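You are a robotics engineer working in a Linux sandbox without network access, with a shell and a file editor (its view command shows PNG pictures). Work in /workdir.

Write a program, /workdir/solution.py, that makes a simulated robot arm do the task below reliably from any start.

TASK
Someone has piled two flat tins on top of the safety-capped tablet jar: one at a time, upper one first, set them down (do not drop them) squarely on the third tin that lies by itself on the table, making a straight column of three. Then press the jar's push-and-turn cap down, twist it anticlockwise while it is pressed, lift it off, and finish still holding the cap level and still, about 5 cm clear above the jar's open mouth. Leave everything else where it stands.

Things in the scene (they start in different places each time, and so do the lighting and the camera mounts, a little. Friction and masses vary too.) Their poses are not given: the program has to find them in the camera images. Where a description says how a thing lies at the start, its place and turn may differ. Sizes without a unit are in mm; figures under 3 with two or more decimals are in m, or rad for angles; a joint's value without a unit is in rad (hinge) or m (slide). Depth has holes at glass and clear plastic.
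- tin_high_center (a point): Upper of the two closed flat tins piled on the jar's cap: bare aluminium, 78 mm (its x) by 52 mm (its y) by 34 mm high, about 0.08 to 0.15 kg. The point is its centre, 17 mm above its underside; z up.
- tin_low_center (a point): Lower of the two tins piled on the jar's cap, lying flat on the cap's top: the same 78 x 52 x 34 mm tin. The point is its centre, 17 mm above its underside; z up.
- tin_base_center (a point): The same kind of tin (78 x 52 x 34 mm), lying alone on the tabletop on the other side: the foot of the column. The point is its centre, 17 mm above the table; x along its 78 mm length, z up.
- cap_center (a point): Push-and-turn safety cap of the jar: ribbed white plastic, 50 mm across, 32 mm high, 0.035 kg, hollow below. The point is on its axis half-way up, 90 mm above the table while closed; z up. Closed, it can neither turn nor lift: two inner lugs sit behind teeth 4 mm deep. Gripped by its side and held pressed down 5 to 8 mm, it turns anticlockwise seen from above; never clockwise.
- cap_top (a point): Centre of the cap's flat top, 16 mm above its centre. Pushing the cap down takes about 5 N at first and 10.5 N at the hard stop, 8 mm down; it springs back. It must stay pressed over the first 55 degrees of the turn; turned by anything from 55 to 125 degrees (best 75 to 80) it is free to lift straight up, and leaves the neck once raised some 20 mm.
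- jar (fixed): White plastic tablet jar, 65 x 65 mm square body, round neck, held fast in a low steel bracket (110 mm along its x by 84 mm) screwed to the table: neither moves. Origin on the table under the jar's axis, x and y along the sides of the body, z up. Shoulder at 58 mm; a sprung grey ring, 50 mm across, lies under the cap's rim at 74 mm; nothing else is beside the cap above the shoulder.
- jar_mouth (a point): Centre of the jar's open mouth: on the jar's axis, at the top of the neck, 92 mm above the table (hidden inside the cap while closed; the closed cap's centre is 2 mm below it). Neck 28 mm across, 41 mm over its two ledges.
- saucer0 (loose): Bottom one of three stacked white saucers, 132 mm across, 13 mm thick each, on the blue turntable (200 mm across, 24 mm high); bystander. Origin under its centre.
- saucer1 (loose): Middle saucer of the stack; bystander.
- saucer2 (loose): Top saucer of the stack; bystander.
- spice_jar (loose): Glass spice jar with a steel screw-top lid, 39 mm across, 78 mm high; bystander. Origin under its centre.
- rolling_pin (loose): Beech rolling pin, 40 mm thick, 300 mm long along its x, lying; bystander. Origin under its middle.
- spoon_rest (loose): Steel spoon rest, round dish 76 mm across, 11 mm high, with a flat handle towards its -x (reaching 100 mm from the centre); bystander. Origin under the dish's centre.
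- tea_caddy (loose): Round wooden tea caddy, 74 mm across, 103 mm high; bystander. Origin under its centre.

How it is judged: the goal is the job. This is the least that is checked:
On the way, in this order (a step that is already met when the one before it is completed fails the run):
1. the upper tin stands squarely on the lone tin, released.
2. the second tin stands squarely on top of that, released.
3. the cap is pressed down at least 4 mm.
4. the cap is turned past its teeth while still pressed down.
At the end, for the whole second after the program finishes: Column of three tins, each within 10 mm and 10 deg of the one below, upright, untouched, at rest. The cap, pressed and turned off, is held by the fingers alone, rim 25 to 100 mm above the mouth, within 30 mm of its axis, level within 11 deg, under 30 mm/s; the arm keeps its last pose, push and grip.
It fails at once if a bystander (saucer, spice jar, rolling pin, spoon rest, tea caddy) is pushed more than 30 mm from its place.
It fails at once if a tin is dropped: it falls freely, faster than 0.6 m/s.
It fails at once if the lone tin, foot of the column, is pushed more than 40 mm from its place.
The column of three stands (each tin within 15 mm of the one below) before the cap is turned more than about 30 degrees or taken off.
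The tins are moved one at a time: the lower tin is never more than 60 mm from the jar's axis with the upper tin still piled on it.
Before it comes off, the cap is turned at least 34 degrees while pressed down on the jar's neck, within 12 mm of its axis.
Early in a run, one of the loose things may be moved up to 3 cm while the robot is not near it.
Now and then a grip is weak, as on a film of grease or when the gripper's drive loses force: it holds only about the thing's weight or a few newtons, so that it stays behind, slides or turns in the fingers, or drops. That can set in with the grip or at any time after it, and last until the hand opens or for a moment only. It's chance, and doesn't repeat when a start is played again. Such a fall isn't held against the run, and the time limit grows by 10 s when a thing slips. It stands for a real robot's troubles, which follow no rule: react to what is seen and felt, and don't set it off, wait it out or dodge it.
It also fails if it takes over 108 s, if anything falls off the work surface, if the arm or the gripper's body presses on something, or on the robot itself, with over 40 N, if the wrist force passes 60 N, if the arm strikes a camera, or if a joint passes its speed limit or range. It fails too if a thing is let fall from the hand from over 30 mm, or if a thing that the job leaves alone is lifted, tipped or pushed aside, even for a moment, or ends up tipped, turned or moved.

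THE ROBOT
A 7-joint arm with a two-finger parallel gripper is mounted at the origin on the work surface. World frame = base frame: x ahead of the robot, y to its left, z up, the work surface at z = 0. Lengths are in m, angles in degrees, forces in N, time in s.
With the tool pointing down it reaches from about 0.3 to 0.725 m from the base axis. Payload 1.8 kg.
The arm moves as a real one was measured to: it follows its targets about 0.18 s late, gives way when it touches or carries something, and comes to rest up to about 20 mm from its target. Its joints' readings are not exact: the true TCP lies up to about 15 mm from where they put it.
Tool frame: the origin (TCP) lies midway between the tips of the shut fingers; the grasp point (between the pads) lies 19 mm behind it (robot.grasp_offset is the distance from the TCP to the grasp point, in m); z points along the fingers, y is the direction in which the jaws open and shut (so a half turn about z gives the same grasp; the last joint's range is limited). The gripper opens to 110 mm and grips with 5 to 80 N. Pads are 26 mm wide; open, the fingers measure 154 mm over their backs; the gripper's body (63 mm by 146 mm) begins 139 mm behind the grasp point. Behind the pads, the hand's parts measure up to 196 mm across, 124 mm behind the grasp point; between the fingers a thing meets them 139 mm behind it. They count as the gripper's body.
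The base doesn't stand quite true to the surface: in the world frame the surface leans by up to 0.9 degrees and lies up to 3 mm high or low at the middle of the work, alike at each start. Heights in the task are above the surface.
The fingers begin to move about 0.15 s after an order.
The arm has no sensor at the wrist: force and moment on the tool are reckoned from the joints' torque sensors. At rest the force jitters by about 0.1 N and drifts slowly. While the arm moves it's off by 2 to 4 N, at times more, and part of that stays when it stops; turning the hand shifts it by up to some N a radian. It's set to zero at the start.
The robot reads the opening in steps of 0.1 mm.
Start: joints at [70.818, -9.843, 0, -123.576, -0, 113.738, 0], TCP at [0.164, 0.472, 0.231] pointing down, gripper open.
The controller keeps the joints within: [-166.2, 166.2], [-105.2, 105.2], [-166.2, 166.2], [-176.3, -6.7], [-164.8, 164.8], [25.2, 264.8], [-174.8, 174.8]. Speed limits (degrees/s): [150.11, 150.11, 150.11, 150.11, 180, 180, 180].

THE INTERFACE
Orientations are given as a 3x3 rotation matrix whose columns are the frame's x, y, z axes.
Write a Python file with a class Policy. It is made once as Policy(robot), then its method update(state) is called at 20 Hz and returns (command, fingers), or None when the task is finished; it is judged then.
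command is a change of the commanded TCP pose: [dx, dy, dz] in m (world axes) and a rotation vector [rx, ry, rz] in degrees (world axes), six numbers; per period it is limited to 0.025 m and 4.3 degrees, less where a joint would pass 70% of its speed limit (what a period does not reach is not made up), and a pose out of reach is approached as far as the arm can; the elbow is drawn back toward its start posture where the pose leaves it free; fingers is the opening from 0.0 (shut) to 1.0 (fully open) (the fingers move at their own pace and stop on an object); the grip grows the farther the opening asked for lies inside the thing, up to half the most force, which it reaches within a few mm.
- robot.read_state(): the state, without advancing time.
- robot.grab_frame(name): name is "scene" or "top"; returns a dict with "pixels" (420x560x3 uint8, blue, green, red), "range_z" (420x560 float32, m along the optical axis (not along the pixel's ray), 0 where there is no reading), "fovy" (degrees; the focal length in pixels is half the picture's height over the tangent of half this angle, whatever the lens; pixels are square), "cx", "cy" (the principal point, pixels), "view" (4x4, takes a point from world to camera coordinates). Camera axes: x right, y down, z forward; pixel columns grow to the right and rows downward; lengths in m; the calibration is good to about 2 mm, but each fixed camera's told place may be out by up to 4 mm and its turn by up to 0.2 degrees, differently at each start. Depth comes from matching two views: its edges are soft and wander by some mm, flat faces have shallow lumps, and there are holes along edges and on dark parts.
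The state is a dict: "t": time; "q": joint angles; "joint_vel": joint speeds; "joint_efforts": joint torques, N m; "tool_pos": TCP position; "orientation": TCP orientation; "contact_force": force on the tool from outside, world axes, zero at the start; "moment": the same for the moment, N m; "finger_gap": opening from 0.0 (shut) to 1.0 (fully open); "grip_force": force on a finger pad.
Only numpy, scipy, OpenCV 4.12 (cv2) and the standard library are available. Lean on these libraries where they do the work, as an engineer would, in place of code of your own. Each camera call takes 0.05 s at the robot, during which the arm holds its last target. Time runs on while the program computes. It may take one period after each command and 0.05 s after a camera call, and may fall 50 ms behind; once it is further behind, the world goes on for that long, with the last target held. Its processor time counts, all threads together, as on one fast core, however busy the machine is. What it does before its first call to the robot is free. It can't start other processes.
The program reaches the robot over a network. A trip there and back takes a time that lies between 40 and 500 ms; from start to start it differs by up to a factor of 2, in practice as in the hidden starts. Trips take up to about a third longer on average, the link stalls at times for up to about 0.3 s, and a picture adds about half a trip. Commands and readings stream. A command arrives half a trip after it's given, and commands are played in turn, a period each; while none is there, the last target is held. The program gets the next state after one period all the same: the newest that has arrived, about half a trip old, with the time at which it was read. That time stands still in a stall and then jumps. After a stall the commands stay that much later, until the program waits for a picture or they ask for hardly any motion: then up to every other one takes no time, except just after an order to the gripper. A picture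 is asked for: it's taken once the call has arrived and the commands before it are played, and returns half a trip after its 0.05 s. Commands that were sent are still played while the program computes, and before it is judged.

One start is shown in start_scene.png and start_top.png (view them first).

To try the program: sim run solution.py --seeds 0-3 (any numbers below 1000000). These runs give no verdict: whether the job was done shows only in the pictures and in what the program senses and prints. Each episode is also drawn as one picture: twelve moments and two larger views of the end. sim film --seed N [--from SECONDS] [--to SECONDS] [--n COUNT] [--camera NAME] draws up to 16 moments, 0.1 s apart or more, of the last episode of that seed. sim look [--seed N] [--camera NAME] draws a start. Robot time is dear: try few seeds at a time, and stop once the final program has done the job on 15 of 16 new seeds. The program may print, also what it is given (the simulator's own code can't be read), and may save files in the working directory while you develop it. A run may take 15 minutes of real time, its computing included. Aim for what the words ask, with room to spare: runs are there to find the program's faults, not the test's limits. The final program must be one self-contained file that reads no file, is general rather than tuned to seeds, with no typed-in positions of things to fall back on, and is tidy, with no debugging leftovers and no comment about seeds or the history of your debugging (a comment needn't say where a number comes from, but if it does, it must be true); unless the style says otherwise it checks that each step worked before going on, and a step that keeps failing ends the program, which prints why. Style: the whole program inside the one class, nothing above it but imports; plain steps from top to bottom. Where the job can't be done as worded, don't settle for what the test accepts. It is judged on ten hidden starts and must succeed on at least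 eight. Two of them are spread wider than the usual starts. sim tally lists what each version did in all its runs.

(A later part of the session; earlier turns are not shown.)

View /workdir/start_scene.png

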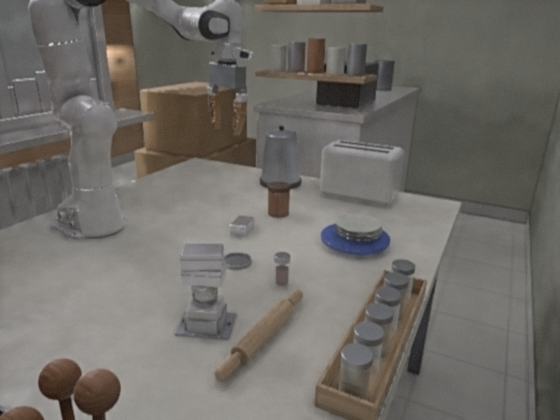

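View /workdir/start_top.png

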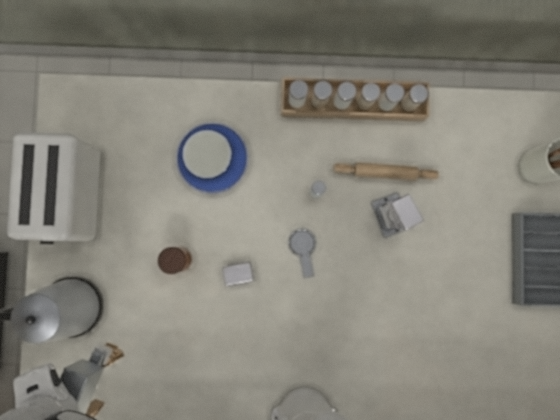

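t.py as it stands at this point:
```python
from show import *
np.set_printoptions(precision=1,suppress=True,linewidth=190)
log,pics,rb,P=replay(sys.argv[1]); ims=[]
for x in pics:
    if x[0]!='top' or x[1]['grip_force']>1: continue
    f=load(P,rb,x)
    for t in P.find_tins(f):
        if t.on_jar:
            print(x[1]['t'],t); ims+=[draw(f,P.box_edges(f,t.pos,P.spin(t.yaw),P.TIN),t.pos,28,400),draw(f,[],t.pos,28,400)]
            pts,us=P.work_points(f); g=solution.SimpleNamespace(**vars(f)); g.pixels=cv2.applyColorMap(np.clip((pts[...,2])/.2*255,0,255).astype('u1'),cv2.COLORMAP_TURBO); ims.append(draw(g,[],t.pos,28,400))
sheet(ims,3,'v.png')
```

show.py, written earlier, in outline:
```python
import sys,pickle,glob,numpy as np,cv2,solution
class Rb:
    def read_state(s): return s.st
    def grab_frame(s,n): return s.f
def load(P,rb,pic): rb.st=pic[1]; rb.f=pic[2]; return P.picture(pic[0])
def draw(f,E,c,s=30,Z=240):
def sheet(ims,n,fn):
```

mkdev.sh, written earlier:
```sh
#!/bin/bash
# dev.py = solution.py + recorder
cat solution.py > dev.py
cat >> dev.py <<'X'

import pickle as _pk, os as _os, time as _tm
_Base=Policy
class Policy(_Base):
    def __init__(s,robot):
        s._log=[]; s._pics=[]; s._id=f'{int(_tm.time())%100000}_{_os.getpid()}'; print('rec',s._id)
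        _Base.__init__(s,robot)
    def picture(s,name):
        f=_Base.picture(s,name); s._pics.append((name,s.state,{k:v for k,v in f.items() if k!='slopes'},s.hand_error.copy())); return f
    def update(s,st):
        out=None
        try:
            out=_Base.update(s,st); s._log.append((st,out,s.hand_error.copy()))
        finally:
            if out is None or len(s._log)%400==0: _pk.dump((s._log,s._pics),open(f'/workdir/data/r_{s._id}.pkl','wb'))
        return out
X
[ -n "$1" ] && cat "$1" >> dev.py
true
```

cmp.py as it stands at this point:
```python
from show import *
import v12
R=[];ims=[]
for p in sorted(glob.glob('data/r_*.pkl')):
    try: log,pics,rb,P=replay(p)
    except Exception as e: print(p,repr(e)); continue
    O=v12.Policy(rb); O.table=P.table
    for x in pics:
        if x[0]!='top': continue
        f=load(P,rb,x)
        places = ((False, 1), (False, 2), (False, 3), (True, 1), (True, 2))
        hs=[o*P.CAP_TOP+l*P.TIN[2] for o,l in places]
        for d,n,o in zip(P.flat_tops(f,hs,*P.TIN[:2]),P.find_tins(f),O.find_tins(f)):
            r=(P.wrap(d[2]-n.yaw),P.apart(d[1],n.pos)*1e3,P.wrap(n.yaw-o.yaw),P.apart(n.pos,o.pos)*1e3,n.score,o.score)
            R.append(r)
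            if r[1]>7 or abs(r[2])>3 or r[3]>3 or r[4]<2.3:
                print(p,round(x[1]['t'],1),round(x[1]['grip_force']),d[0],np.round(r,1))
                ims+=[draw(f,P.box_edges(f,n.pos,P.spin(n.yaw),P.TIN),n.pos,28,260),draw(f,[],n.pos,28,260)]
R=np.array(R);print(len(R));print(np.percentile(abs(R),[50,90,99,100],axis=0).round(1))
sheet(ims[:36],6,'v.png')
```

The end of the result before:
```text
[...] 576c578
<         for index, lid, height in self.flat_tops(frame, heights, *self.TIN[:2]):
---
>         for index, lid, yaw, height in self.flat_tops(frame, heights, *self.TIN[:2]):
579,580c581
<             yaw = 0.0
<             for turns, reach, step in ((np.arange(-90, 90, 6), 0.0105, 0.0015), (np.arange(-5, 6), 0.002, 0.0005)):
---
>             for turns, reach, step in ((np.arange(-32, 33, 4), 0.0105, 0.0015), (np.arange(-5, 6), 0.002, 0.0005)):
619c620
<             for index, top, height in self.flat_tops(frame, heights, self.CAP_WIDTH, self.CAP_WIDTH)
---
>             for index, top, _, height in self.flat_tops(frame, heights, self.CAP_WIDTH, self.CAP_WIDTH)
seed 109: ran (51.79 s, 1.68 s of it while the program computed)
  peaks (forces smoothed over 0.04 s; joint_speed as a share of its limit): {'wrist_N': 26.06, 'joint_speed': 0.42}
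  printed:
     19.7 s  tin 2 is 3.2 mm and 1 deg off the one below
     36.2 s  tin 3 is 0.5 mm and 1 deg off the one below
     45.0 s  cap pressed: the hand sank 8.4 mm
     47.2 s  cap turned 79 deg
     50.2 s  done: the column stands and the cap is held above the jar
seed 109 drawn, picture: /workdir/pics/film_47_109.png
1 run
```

```bash
cd /workdir && sim run solution.py --seeds 116-119
```

```text
seed 116: ran (54.63 s, 1.71 s of it while the program computed)
  peaks (forces smoothed over 0.04 s; joint_speed as a share of its limit): {'wrist_N': 22.07, 'joint_speed': 0.49}
  printed:
     21.4 s  tin 2 is 3.3 mm and 1 deg off the one below
     38.8 s  tin 3 is 0.3 mm and 0 deg off the one below
     47.6 s  cap pressed: the hand sank 8.4 mm
     49.9 s  cap turned 79 deg
     53.0 s  done: the column stands and the cap is held above the jar
seed 117: ran (58.69 s, 1.71 s of it while the program computed)
  peaks (forces smoothed over 0.04 s; joint_speed as a share of its limit): {'wrist_N': 20.04, 'joint_speed': 0.53}
  printed:
     22.5 s  tin 2 is 2.6 mm and 3 deg off the one below
     42.2 s  tin 3 is 1.0 mm and 2 deg off the one below
     51.6 s  cap pressed: the hand sank 8.4 mm
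     53.8 s  cap turned 79 deg
     57.0 s  done: the column stands and the cap is held above the jar
seed 118: ran (57.78 s, 1.72 s of it while the program computed)
  peaks (forces smoothed over 0.04 s; joint_speed as a share of its limit): {'wrist_N': 23.36, 'joint_speed': 0.43}
  printed:
     21.6 s  tin 2 is 0.4 mm and 2 deg off the one below
     41.0 s  tin 3 is 2.4 mm and 2 deg off the one below
     50.9 s  cap pressed: the hand sank 8.5 mm
     53.2 s  cap turned 80 deg
     56.2 s  done: the column stands and the cap is held above the jar
seed 119: ran (58.18 s, 1.72 s of it while the program computed)
  peaks (forces smoothed over 0.04 s; joint_speed as a share of its limit): {'wrist_N': 19.59, 'joint_speed': 0.46}
  printed:
     22.7 s  tin 2 is 2.8 mm and 4 deg off the one below
     42.4 s  tin 3 is 2.8 mm and 4 deg off the one below
     51.3 s  cap pressed: the hand sank 8.5 mm
     53.6 s  cap turned 80 deg
     56.6 s  done: the column stands and the cap is held above the jar
seed 116 drawn, picture: /workdir/pics/film_51_116.png
seed 117 drawn, picture: /workdir/pics/film_51_117.png
seed 118 drawn, picture: /workdir/pics/film_51_118.png
seed 119 drawn, picture: /workdir/pics/film_51_119.png
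4 run
```

```bash
cd /workdir && sim run solution.py --seeds 120-123
```

```text
seed 120: ran (58.58 s, 1.69 s of it while the program computed)
  peaks (forces smoothed over 0.04 s; joint_speed as a share of its limit): {'wrist_N': 21.7, 'joint_speed': 0.48}
  printed:
     21.3 s  tin 2 is 2.2 mm and 0 deg off the one below
     28.1 s  poor grip: 51 mm, 7 N
     42.5 s  tin 3 is 5.2 mm and 0 deg off the one below
     51.5 s  cap pressed: the hand sank 8.4 mm
     53.8 s  cap turned 79 deg
     56.9 s  done: the column stands and the cap is held above the jar
seed 121: ran (55.01 s, 1.71 s of it while the program computed)
  peaks (forces smoothed over 0.04 s; joint_speed as a share of its limit): {'wrist_N': 22.79, 'joint_speed': 0.42}
  printed:
     21.8 s  tin 2 is 4.9 mm and 3 deg off the one below
     39.8 s  tin 3 is 3.4 mm and 4 deg off the one below
     48.2 s  cap pressed: the hand sank 8.4 mm
     50.5 s  cap turned 79 deg
     53.4 s  done: the column stands and the cap is held above the jar
seed 122: ran (76.13 s, 1.89 s of it while the program computed)
  peaks (forces smoothed over 0.04 s; joint_speed as a share of its limit): {'wrist_N': 18.5, 'joint_speed': 0.49}
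  printed:
      9.1 s  poor grip: 51 mm, 5 N
     25.5 s  tin 2 is 8.2 mm and 1 deg off the one below
     39.1 s  tin 2 is 3.5 mm and 2 deg off the one below
     59.9 s  tin 3 is 4.5 mm and 3 deg off the one below
     69.0 s  cap pressed: the hand sank 8.4 mm
     71.2 s  cap turned 79 deg
     74.4 s  done: the column stands and the cap is held above the jar
seed 123: ran (57.45 s, 1.72 s of it while the program computed)
  peaks (forces smoothed over 0.04 s; joint_speed as a share of its limit): {'wrist_N': 21.71, 'joint_speed': 0.49}
  printed:
     22.3 s  tin 2 is 4.0 mm and 2 deg off the one below
     40.9 s  tin 3 is 3.9 mm and 2 deg off the one below
     50.4 s  cap pressed: the hand sank 8.5 mm
     52.7 s  cap turned 79 deg
     55.8 s  done: the column stands and the cap is held above the jar
seed 120 drawn, picture: /workdir/pics/film_55_120.png
seed 121 drawn, picture: /workdir/pics/film_55_121.png
seed 122 drawn, picture: /workdir/pics/film_55_122.png
seed 123 drawn, picture: /workdir/pics/film_55_123.png
4 run
```

```bash
cd /workdir && sim run solution.py --seeds 124-127
```

```text
seed 124: ran (61.33 s, 1.62 s of it while the program computed)
  peaks (forces smoothed over 0.04 s; joint_speed as a share of its limit): {'wrist_N': 21.23, 'joint_speed': 0.56}
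  printed:
     22.8 s  tin 2 is 4.1 mm and 2 deg off the one below
     43.8 s  tin 3 is 3.9 mm and 3 deg off the one below
     53.3 s  cap pressed: the hand sank 11.5 mm
     55.6 s  cap turned 79 deg
     59.6 s  done: the column stands and the cap is held above the jar
seed 125: ran (55.28 s, 1.64 s of it while the program computed)
  peaks (forces smoothed over 0.04 s; joint_speed as a share of its limit): {'wrist_N': 18.3, 'joint_speed': 0.49}
  printed:
     20.9 s  tin 2 is 3.2 mm and 1 deg off the one below
     39.6 s  tin 3 is 2.0 mm and 1 deg off the one below
     48.5 s  cap pressed: the hand sank 8.5 mm
     50.8 s  cap turned 79 deg
     53.8 s  done: the column stands and the cap is held above the jar
seed 126: ran (87.49 s, 1.94 s of it while the program computed)
  peaks (forces smoothed over 0.04 s; joint_speed as a share of its limit): {'wrist_N': 21.57, 'joint_speed': 0.42}
  printed:
     10.0 s  poor grip: 51 mm, 11 N
     25.8 s  tin 2 is 29.7 mm and 5 deg off the one below
     39.0 s  tin 2 is 3.0 mm and 1 deg off the one below
     59.1 s  tin 3 is 2.6 mm and 11 deg off the one below
     71.2 s  tin 3 is 1.9 mm and 4 deg off the one below
     80.2 s  cap pressed: the hand sank 8.4 mm
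     82.4 s  cap turned 79 deg
     85.7 s  done: the column stands and the cap is held above the jar
seed 127: ran (59.37 s, 1.72 s of it while the program computed)
  peaks (forces smoothed over 0.04 s; joint_speed as a share of its limit): {'wrist_N': 23.16, 'joint_speed': 0.48}
  printed:
     23.0 s  tin 2 is 4.9 mm and 2 deg off the one below
     42.2 s  tin 3 is 1.8 mm and 3 deg off the one below
     52.2 s  cap pressed: the hand sank 8.3 mm
     54.6 s  cap turned 79 deg
     57.7 s  done: the column stands and the cap is held above the jar
seed 124 drawn, picture: /workdir/pics/film_59_124.png
seed 125 drawn, picture: /workdir/pics/film_59_125.png
seed 126 drawn, picture: /workdir/pics/film_59_126.png
seed 127 drawn, picture: /workdir/pics/film_59_127.png
4 run
```

View /workdir/pics/film_59_126.png

```bash
cd /workdir && sim film --seed 126 --from 8 --to 27 --n 16; sim tally | tail -12
```

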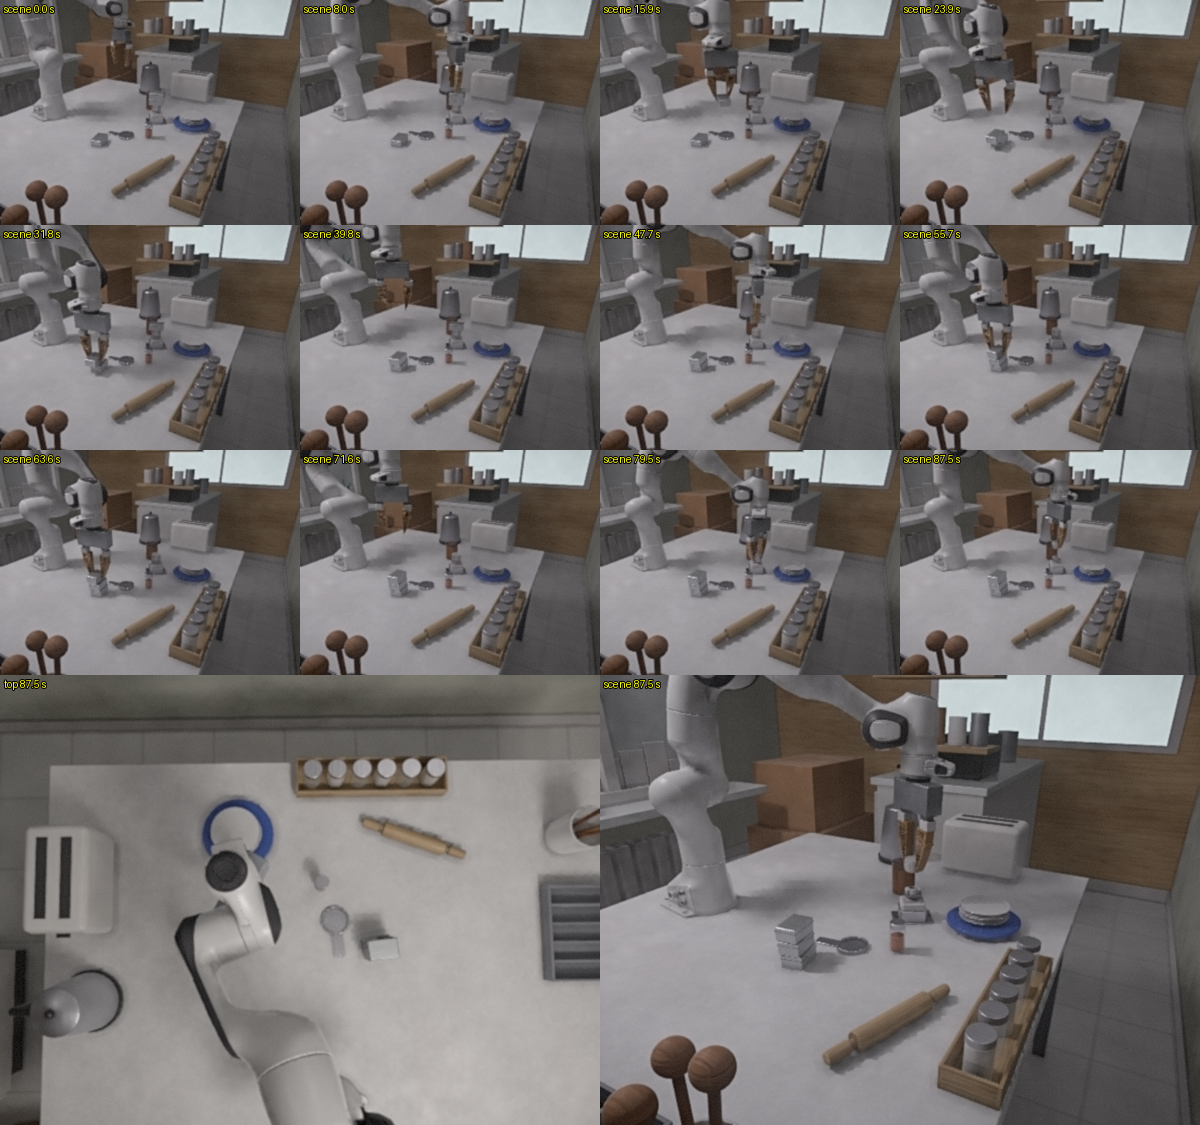

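```text
picture: /workdir/pics/part_2_126.png
version 3, dev.py: 3 runs, on seeds 0-2; peak wrist force 23 N, highest fall 0 mm, largest shift of a thing to be left alone 11 mm
version 4, dev.py: 3 runs, on seeds 3-5; peak wrist force 25 N, highest fall 0 mm, largest shift of a thing to be left alone 0 mm
version 5, dev.py: 4 runs, on seeds 5-8; peak wrist force 22 N, highest fall 0 mm, largest shift of a thing to be left alone 0 mm
version 6, dev.py: 4 runs, on seeds 9-12; peak wrist force 24 N, highest fall 0 mm, largest shift of a thing to be left alone 0 mm
version 7, dev_a.py: 1 runs, on seeds 10; peak wrist force 22 N, highest fall 113 mm, largest shift of a thing to be left alone 24 mm
version 8, dev_b.py: 1 runs, on seeds 12; peak wrist force 20 N, highest fall 56 mm, largest shift of a thing to be left alone 40 mm
version 9, dev_c.py: 1 runs, on seeds 3; peak wrist force 23 N, highest fall 128 mm, largest shift of a thing to be left alone 0 mm
version 10, dev_a.py: 2 runs, on seeds 13-14; peak wrist force 23 N, highest fall 1 mm, largest shift of a thing to be left alone 0 mm
version 11, dev_b.py: 2 runs, on seeds 15-16; peak wrist force 21 N, highest fall 124 mm, largest shift of a thing to be left alone 2 mm
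version 12, solution.py: 16 runs, on seeds 100-115; peak wrist force 28 N, highest fall 0 mm, largest shift of a thing to be left alone 0 mm
version 13, dev.py: 1 runs, on seeds 109; peak wrist force 26 N, highest fall 0 mm, largest shift of a thing to be left alone 0 mm
version 14, solution.py as it stands: 13 runs, on seeds 109,116-127; peak wrist force 26 N, highest fall 0 mm, largest shift of a thing to be left alone 0 mm
```

View /workdir/pics/part_2_126.png

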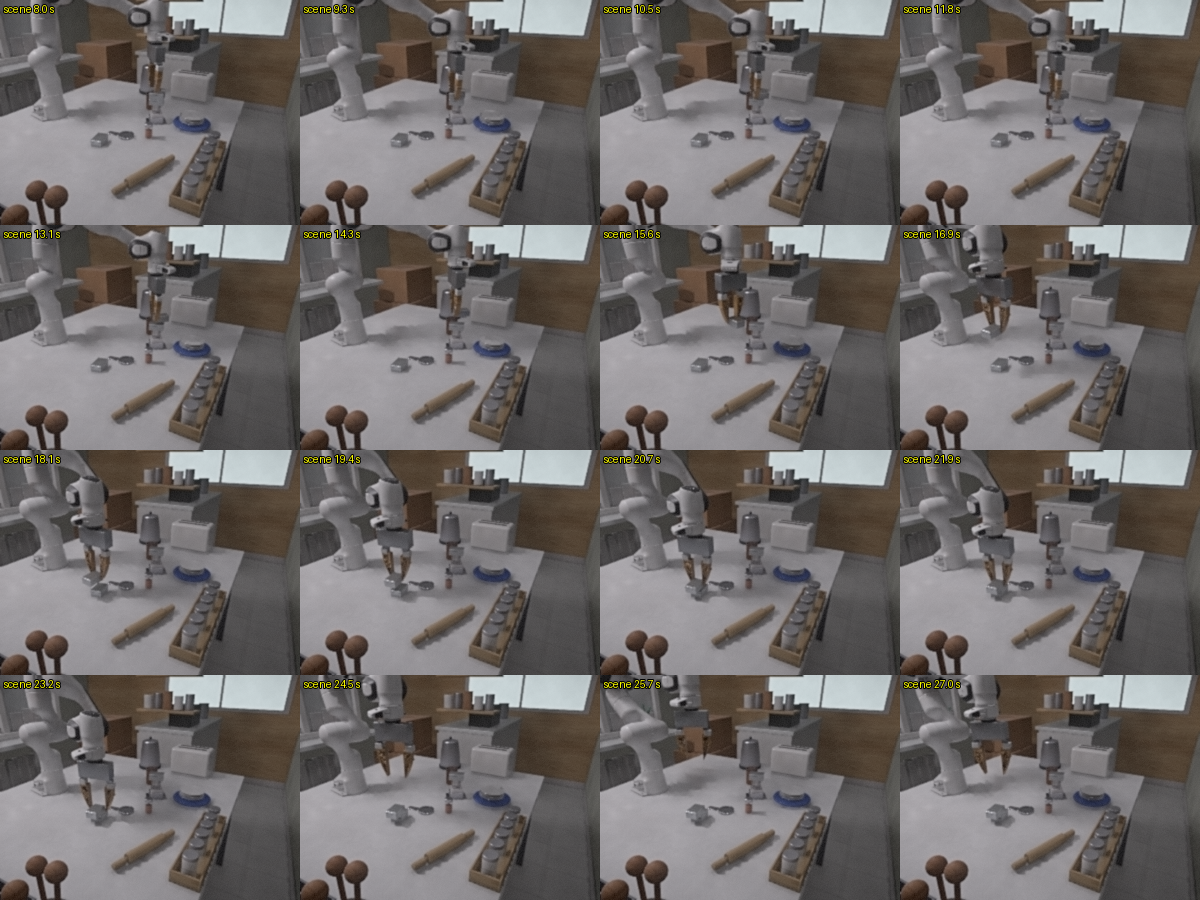

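```bash
cd /workdir && ./mkdev.sh && sim run dev.py --seeds 126 && f=$(ls -t data/*.pkl | head -1) && python3 show.py $f && python3 t.py $f && python3 - $f <<'E'
import sys,pickle,numpy as np
np.set_printoptions(precision=1,suppress=True)
log,pics=pickle.load(open(sys.argv[1],'rb'))
last=None
for l in log:
    if last is None or (l[2]!=last).any(): print(round(l[0]['t'],1),l[2]*1e3,l[0]['tool_pos']*1e3); last=l[2]
E
```

```text
seed 126: ran (86.19 s, 1.91 s of it while the program computed)
  peaks (forces smoothed over 0.04 s; joint_speed as a share of its limit): {'wrist_N': 21.83, 'joint_speed': 0.43}
  printed:
    rec 28396_21149
     23.6 s  tin 2 is 1.7 mm and 1 deg off the one below
     44.4 s  tin 3 is 11.0 mm and 11 deg off the one below
     57.5 s  tin 3 is 4.5 mm and 7 deg off the one below
     70.0 s  tin 3 is 1.2 mm and 1 deg off the one below
     79.0 s  cap pressed: the hand sank 8.4 mm
     81.2 s  cap turned 79 deg
     84.4 s  done: the column stands and the cap is held above the jar
seed 126 drawn, picture: /workdir/pics/film_60_126.png
1 run
0.3333 namespace(pos=array([0.6, 0.2, 0.2]), yaw=np.float64(-163.57216555575167), on_jar=True, level=2, score=np.float32(2.7751756))
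3.5583 namespace(pos=array([0.6, 0.2, 0.2]), yaw=np.float64(-166.8058184309437), on_jar=True, level=2, score=np.float32(2.1232424))
23.1417 namespace(pos=array([0.5, 0.2, 0.1]), yaw=np.float64(-149.13532219904155), on_jar=True, level=1, score=np.float32(2.155837))
0.0 [0. 0. 0.] [164.2 471.8 227.6]
6.0 [-5.9  0.8  4.2] [557.  202.8 197.7]
14.7 [-1.8  2.4  3.2] [ 422.4 -128.1   91.3]
27.1 [-6.2  2.6  3.6] [537.9 194.5 171.3]
36.2 [-0.4 -0.6  3. ] [ 425.4 -128.8  130.4]
46.0 [-0.9 -4.6  3. ] [ 419.9 -136.8  171.3]
72.5 [-7.1 -0.   3.2] [551.9 213.3 144.2]
```

View /workdir/v.png

View /workdir/v0.png

View /workdir/v1.png

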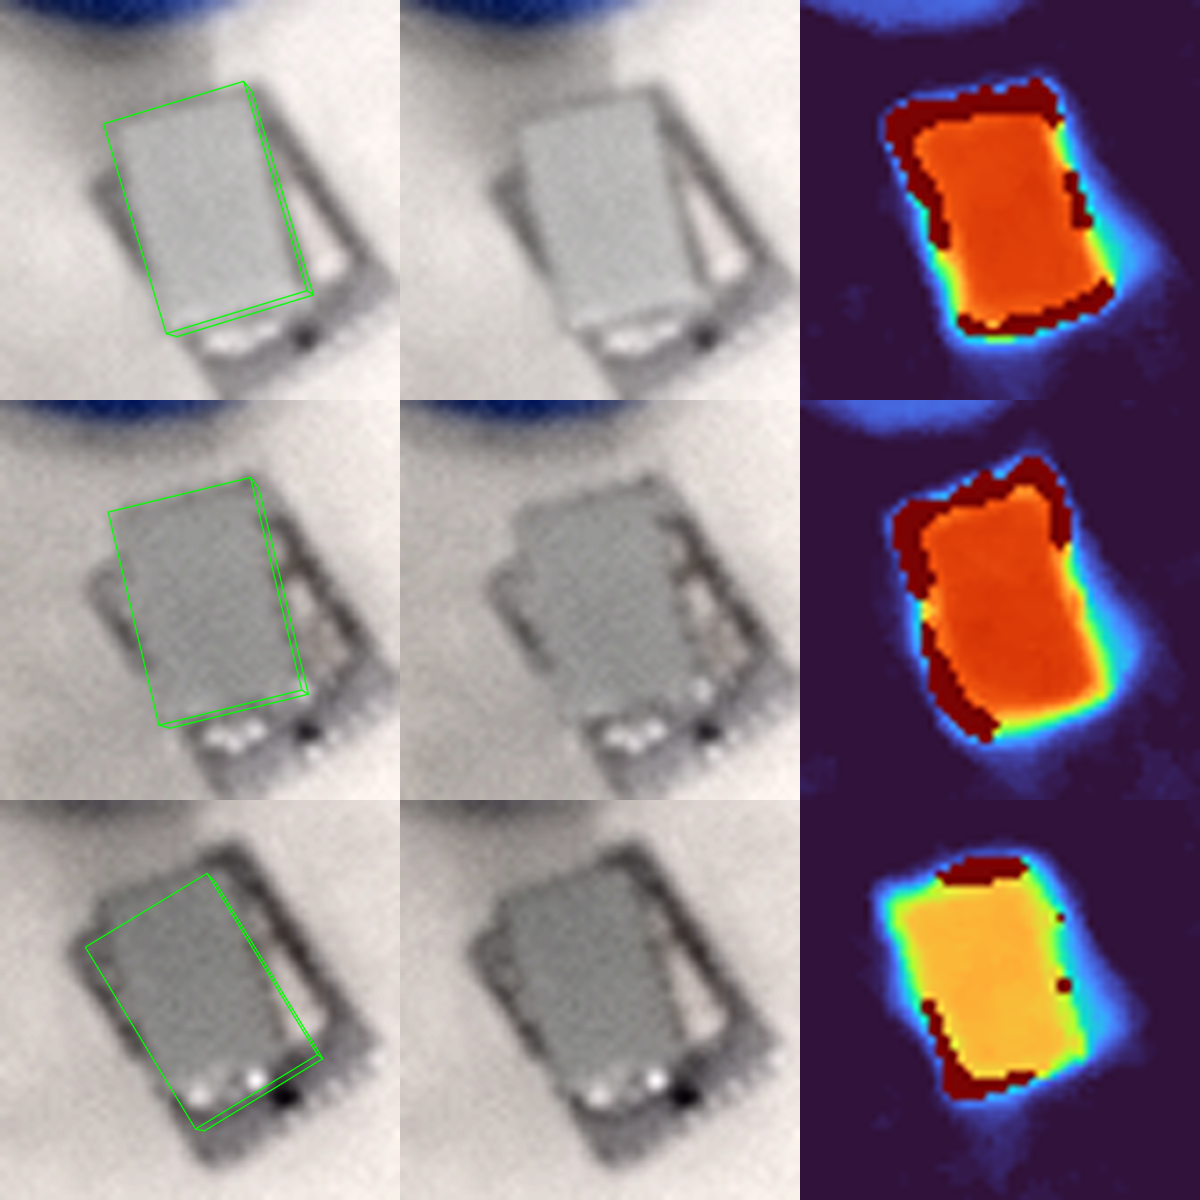

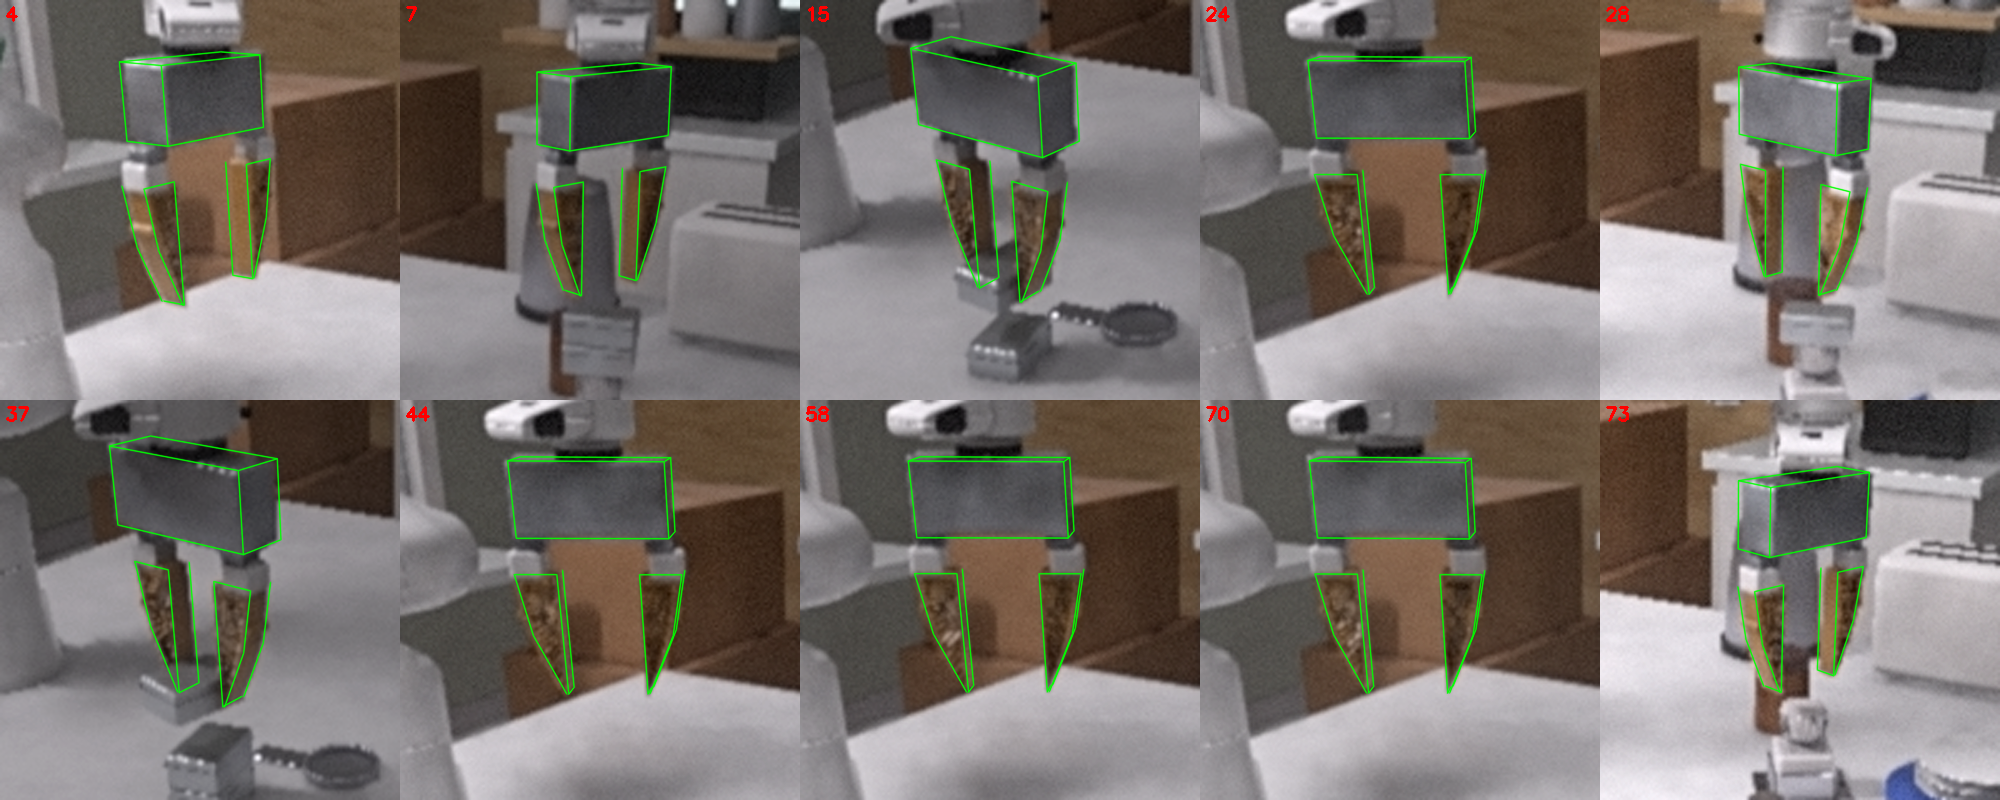

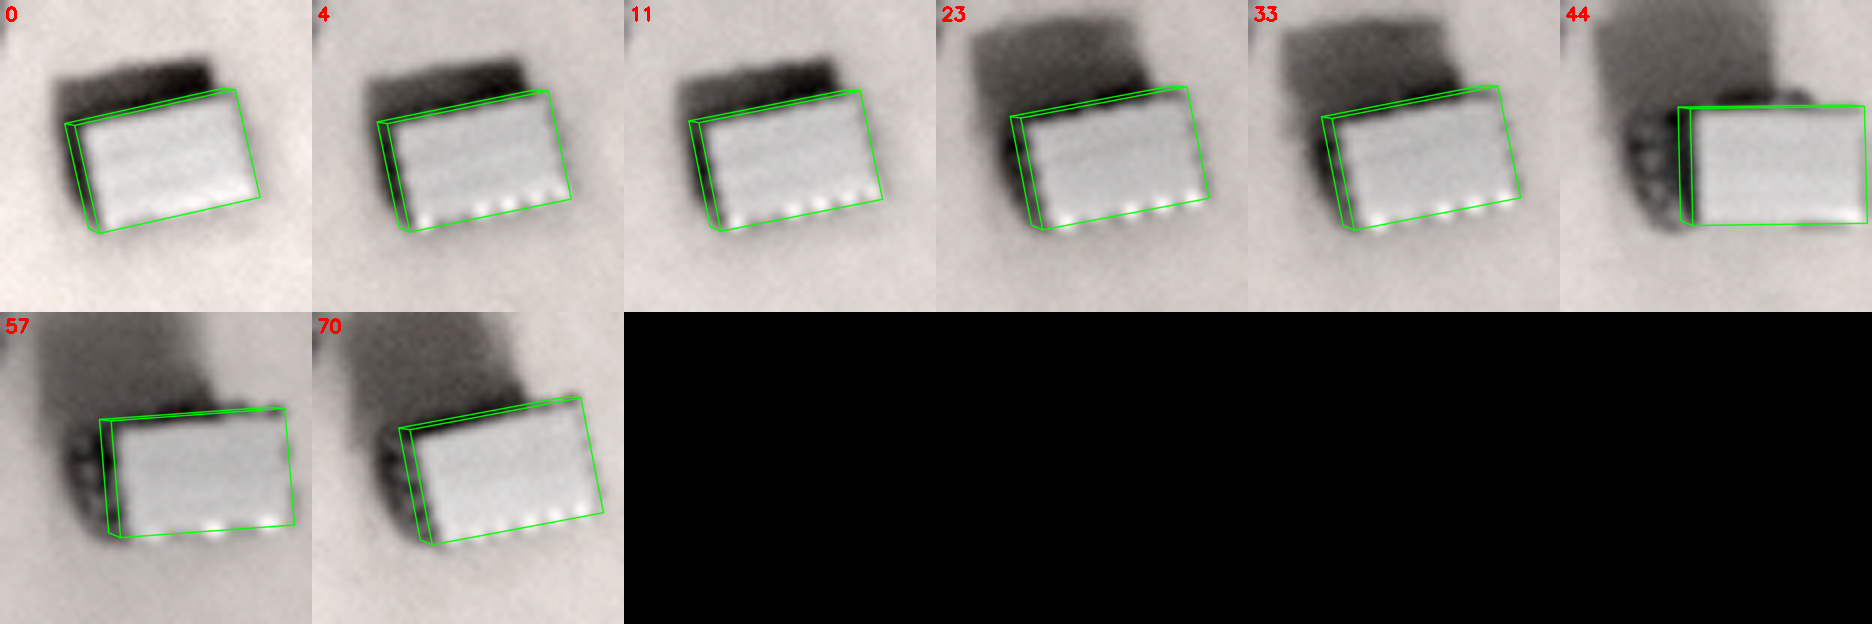

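```bash
cd /workdir && cat > dp.py <<'E'
from show import *
from scipy import ndimage
S=[]
places = ((False, 1), (False, 2), (False, 3), (True, 1), (True, 2))
for p in sorted(glob.glob('data/r_*.pkl')):
    try: log,pics,rb,P=replay(p)
    except Exception as e: continue
    hs=[o*P.CAP_TOP+l*P.TIN[2] for o,l in places]
    for k,x in enumerate(pics):
        if x[0]!='top': continue
        f=load(P,rb,x)
        for d,n in zip(P.flat_tops(f,hs,*P.TIN[:2]),P.find_tins(f)):
            if n.score<1.5: continue
            if x[1]['grip_force']>1: continue
            sc=pics[k+1] if k+1<len(pics) and pics[k+1][0]=='scene' and pics[k+1][1]['t']-x[1]['t']<1.2 else None
            S.append(dict(p=p,t=x[1]['t'],pic=x,scene=sc,d=d,n=n,table=P.table,shift=P.scene_shift))
pickle.dump(S,open('S.pkl','wb')); print(len(S))
E
python3 dp.py; cat > dq.py <<'E'
from show import *
from scipy import ndimage
np.set_printoptions(precision=1,suppress=True,linewidth=190)
S=pickle.load(open('S.pkl','rb')); rb=Rb(); rb.st=S[0]['pic'][1]; P=solution.Policy(rb)
def cover(f,lid,drop,hole):
    pts,_=P.work_points(f); depth=cv2.medianBlur(f.range_z,3)
    c=np.clip((pts[...,2]-lid[2]+drop)/0.012+.5,0,1); c[pts[...,2]>lid[2]+.02]=hole; c[depth==0]=hole
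    return c.astype('f4')
def dscore(f,c,lid,yaw,shifts):
    corners = np.array([[-1, -1, 0], [1, -1, 0], [1, 1, 0], [-1, 1, 0], [-1, -1, 0]]); out=0
    for g,sg in((-.006,1),(.006,-1),(-.014,1),(.014,-1)):
        r=corners*(P.TIN+g)/2@P.spin(yaw).T+lid; pt=np.linspace(r[:-1],r[1:],10,endpoint=False).reshape(-1,3)
        out=out+sg*cv2.remap(c,P.project(f,pt+shifts[:,None])[0],None,1).mean(1)
    return out/2
if __name__=='__main__':
  for drop,hole in((.01,.5),(.017,.5),(.017,.8),(.025,.5),(.025,.8)):
    R=[];R0=[]
    for s in S:
        P.table=s['table']; f=load(P,rb,s['pic']); _,lid,yaw,_=s['d']; n=s['n']
        c=cover(f,lid,drop,hole); sh=P.grid(P.X,P.Y,.008,.001); T=np.arange(-20,21,2)
        sc=np.array([dscore(f,c,lid,yaw+t,sh) for t in T]); a,b=np.unravel_index(sc.argmax(),sc.shape)
        R.append((P.wrap(yaw+T[a]-n.yaw),P.apart(lid+sh[b],n.pos)*1e3,n.on_jar)); R0.append((P.wrap(yaw-n.yaw),P.apart(lid,n.pos)*1e3,n.on_jar))
    for nm,r in(('old',R0),((drop,hole),R)):
        r=np.array(r); print(nm,[np.percentile(abs(r[r[:,2]==j,:2]),[50,90,100],axis=0).T.ravel() for j in(0,1)])
E
python3 dq.py
```

```text
224
old [array([ 4. ,  8. , 14. ,  2.8,  4.9,  6.7]), array([ 4. , 10. , 18. ,  2.9,  4.4, 10.3])]
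(0.01, 0.5) [array([ 2. ,  6. , 15. ,  2.6,  5.9,  9.2]), array([ 3. ,  9. , 20. ,  4.4,  7.6, 10.7])]
old [array([ 4. ,  8. , 14. ,  2.8,  4.9,  6.7]), array([ 4. , 10. , 18. ,  2.9,  4.4, 10.3])]
(0.017, 0.5) [array([ 2. ,  5. , 13. ,  2.4,  4.7,  8.8]), array([ 2. ,  6. , 13. ,  3.3,  5.2,  9.6])]
old [array([ 4. ,  8. , 14. ,  2.8,  4.9,  6.7]), array([ 4. , 10. , 18. ,  2.9,  4.4, 10.3])]
(0.017, 0.8) [array([ 2. ,  5. , 13. ,  2.6,  4.7,  8.8]), array([ 2. ,  8. , 20. ,  3.4,  5.9,  9.6])]
old [array([ 4. ,  8. , 14. ,  2.8,  4.9,  6.7]), array([ 4. , 10. , 18. ,  2.9,  4.4, 10.3])]
(0.025, 0.5) [array([ 2. ,  6. , 17. ,  3.3,  5.4, 10.5]), array([ 2. ,  6. , 15. ,  3.5,  6. ,  9.9])]
old [array([ 4. ,  8. , 14. ,  2.8,  4.9,  6.7]), array([ 4. , 10. , 18. ,  2.9,  4.4, 10.3])]
(0.025, 0.8) [array([ 2. ,  6. , 15. ,  3.2,  5.3, 10.5]), array([ 2. ,  6. , 15. ,  3.4,  5.6,  9.9])]
```

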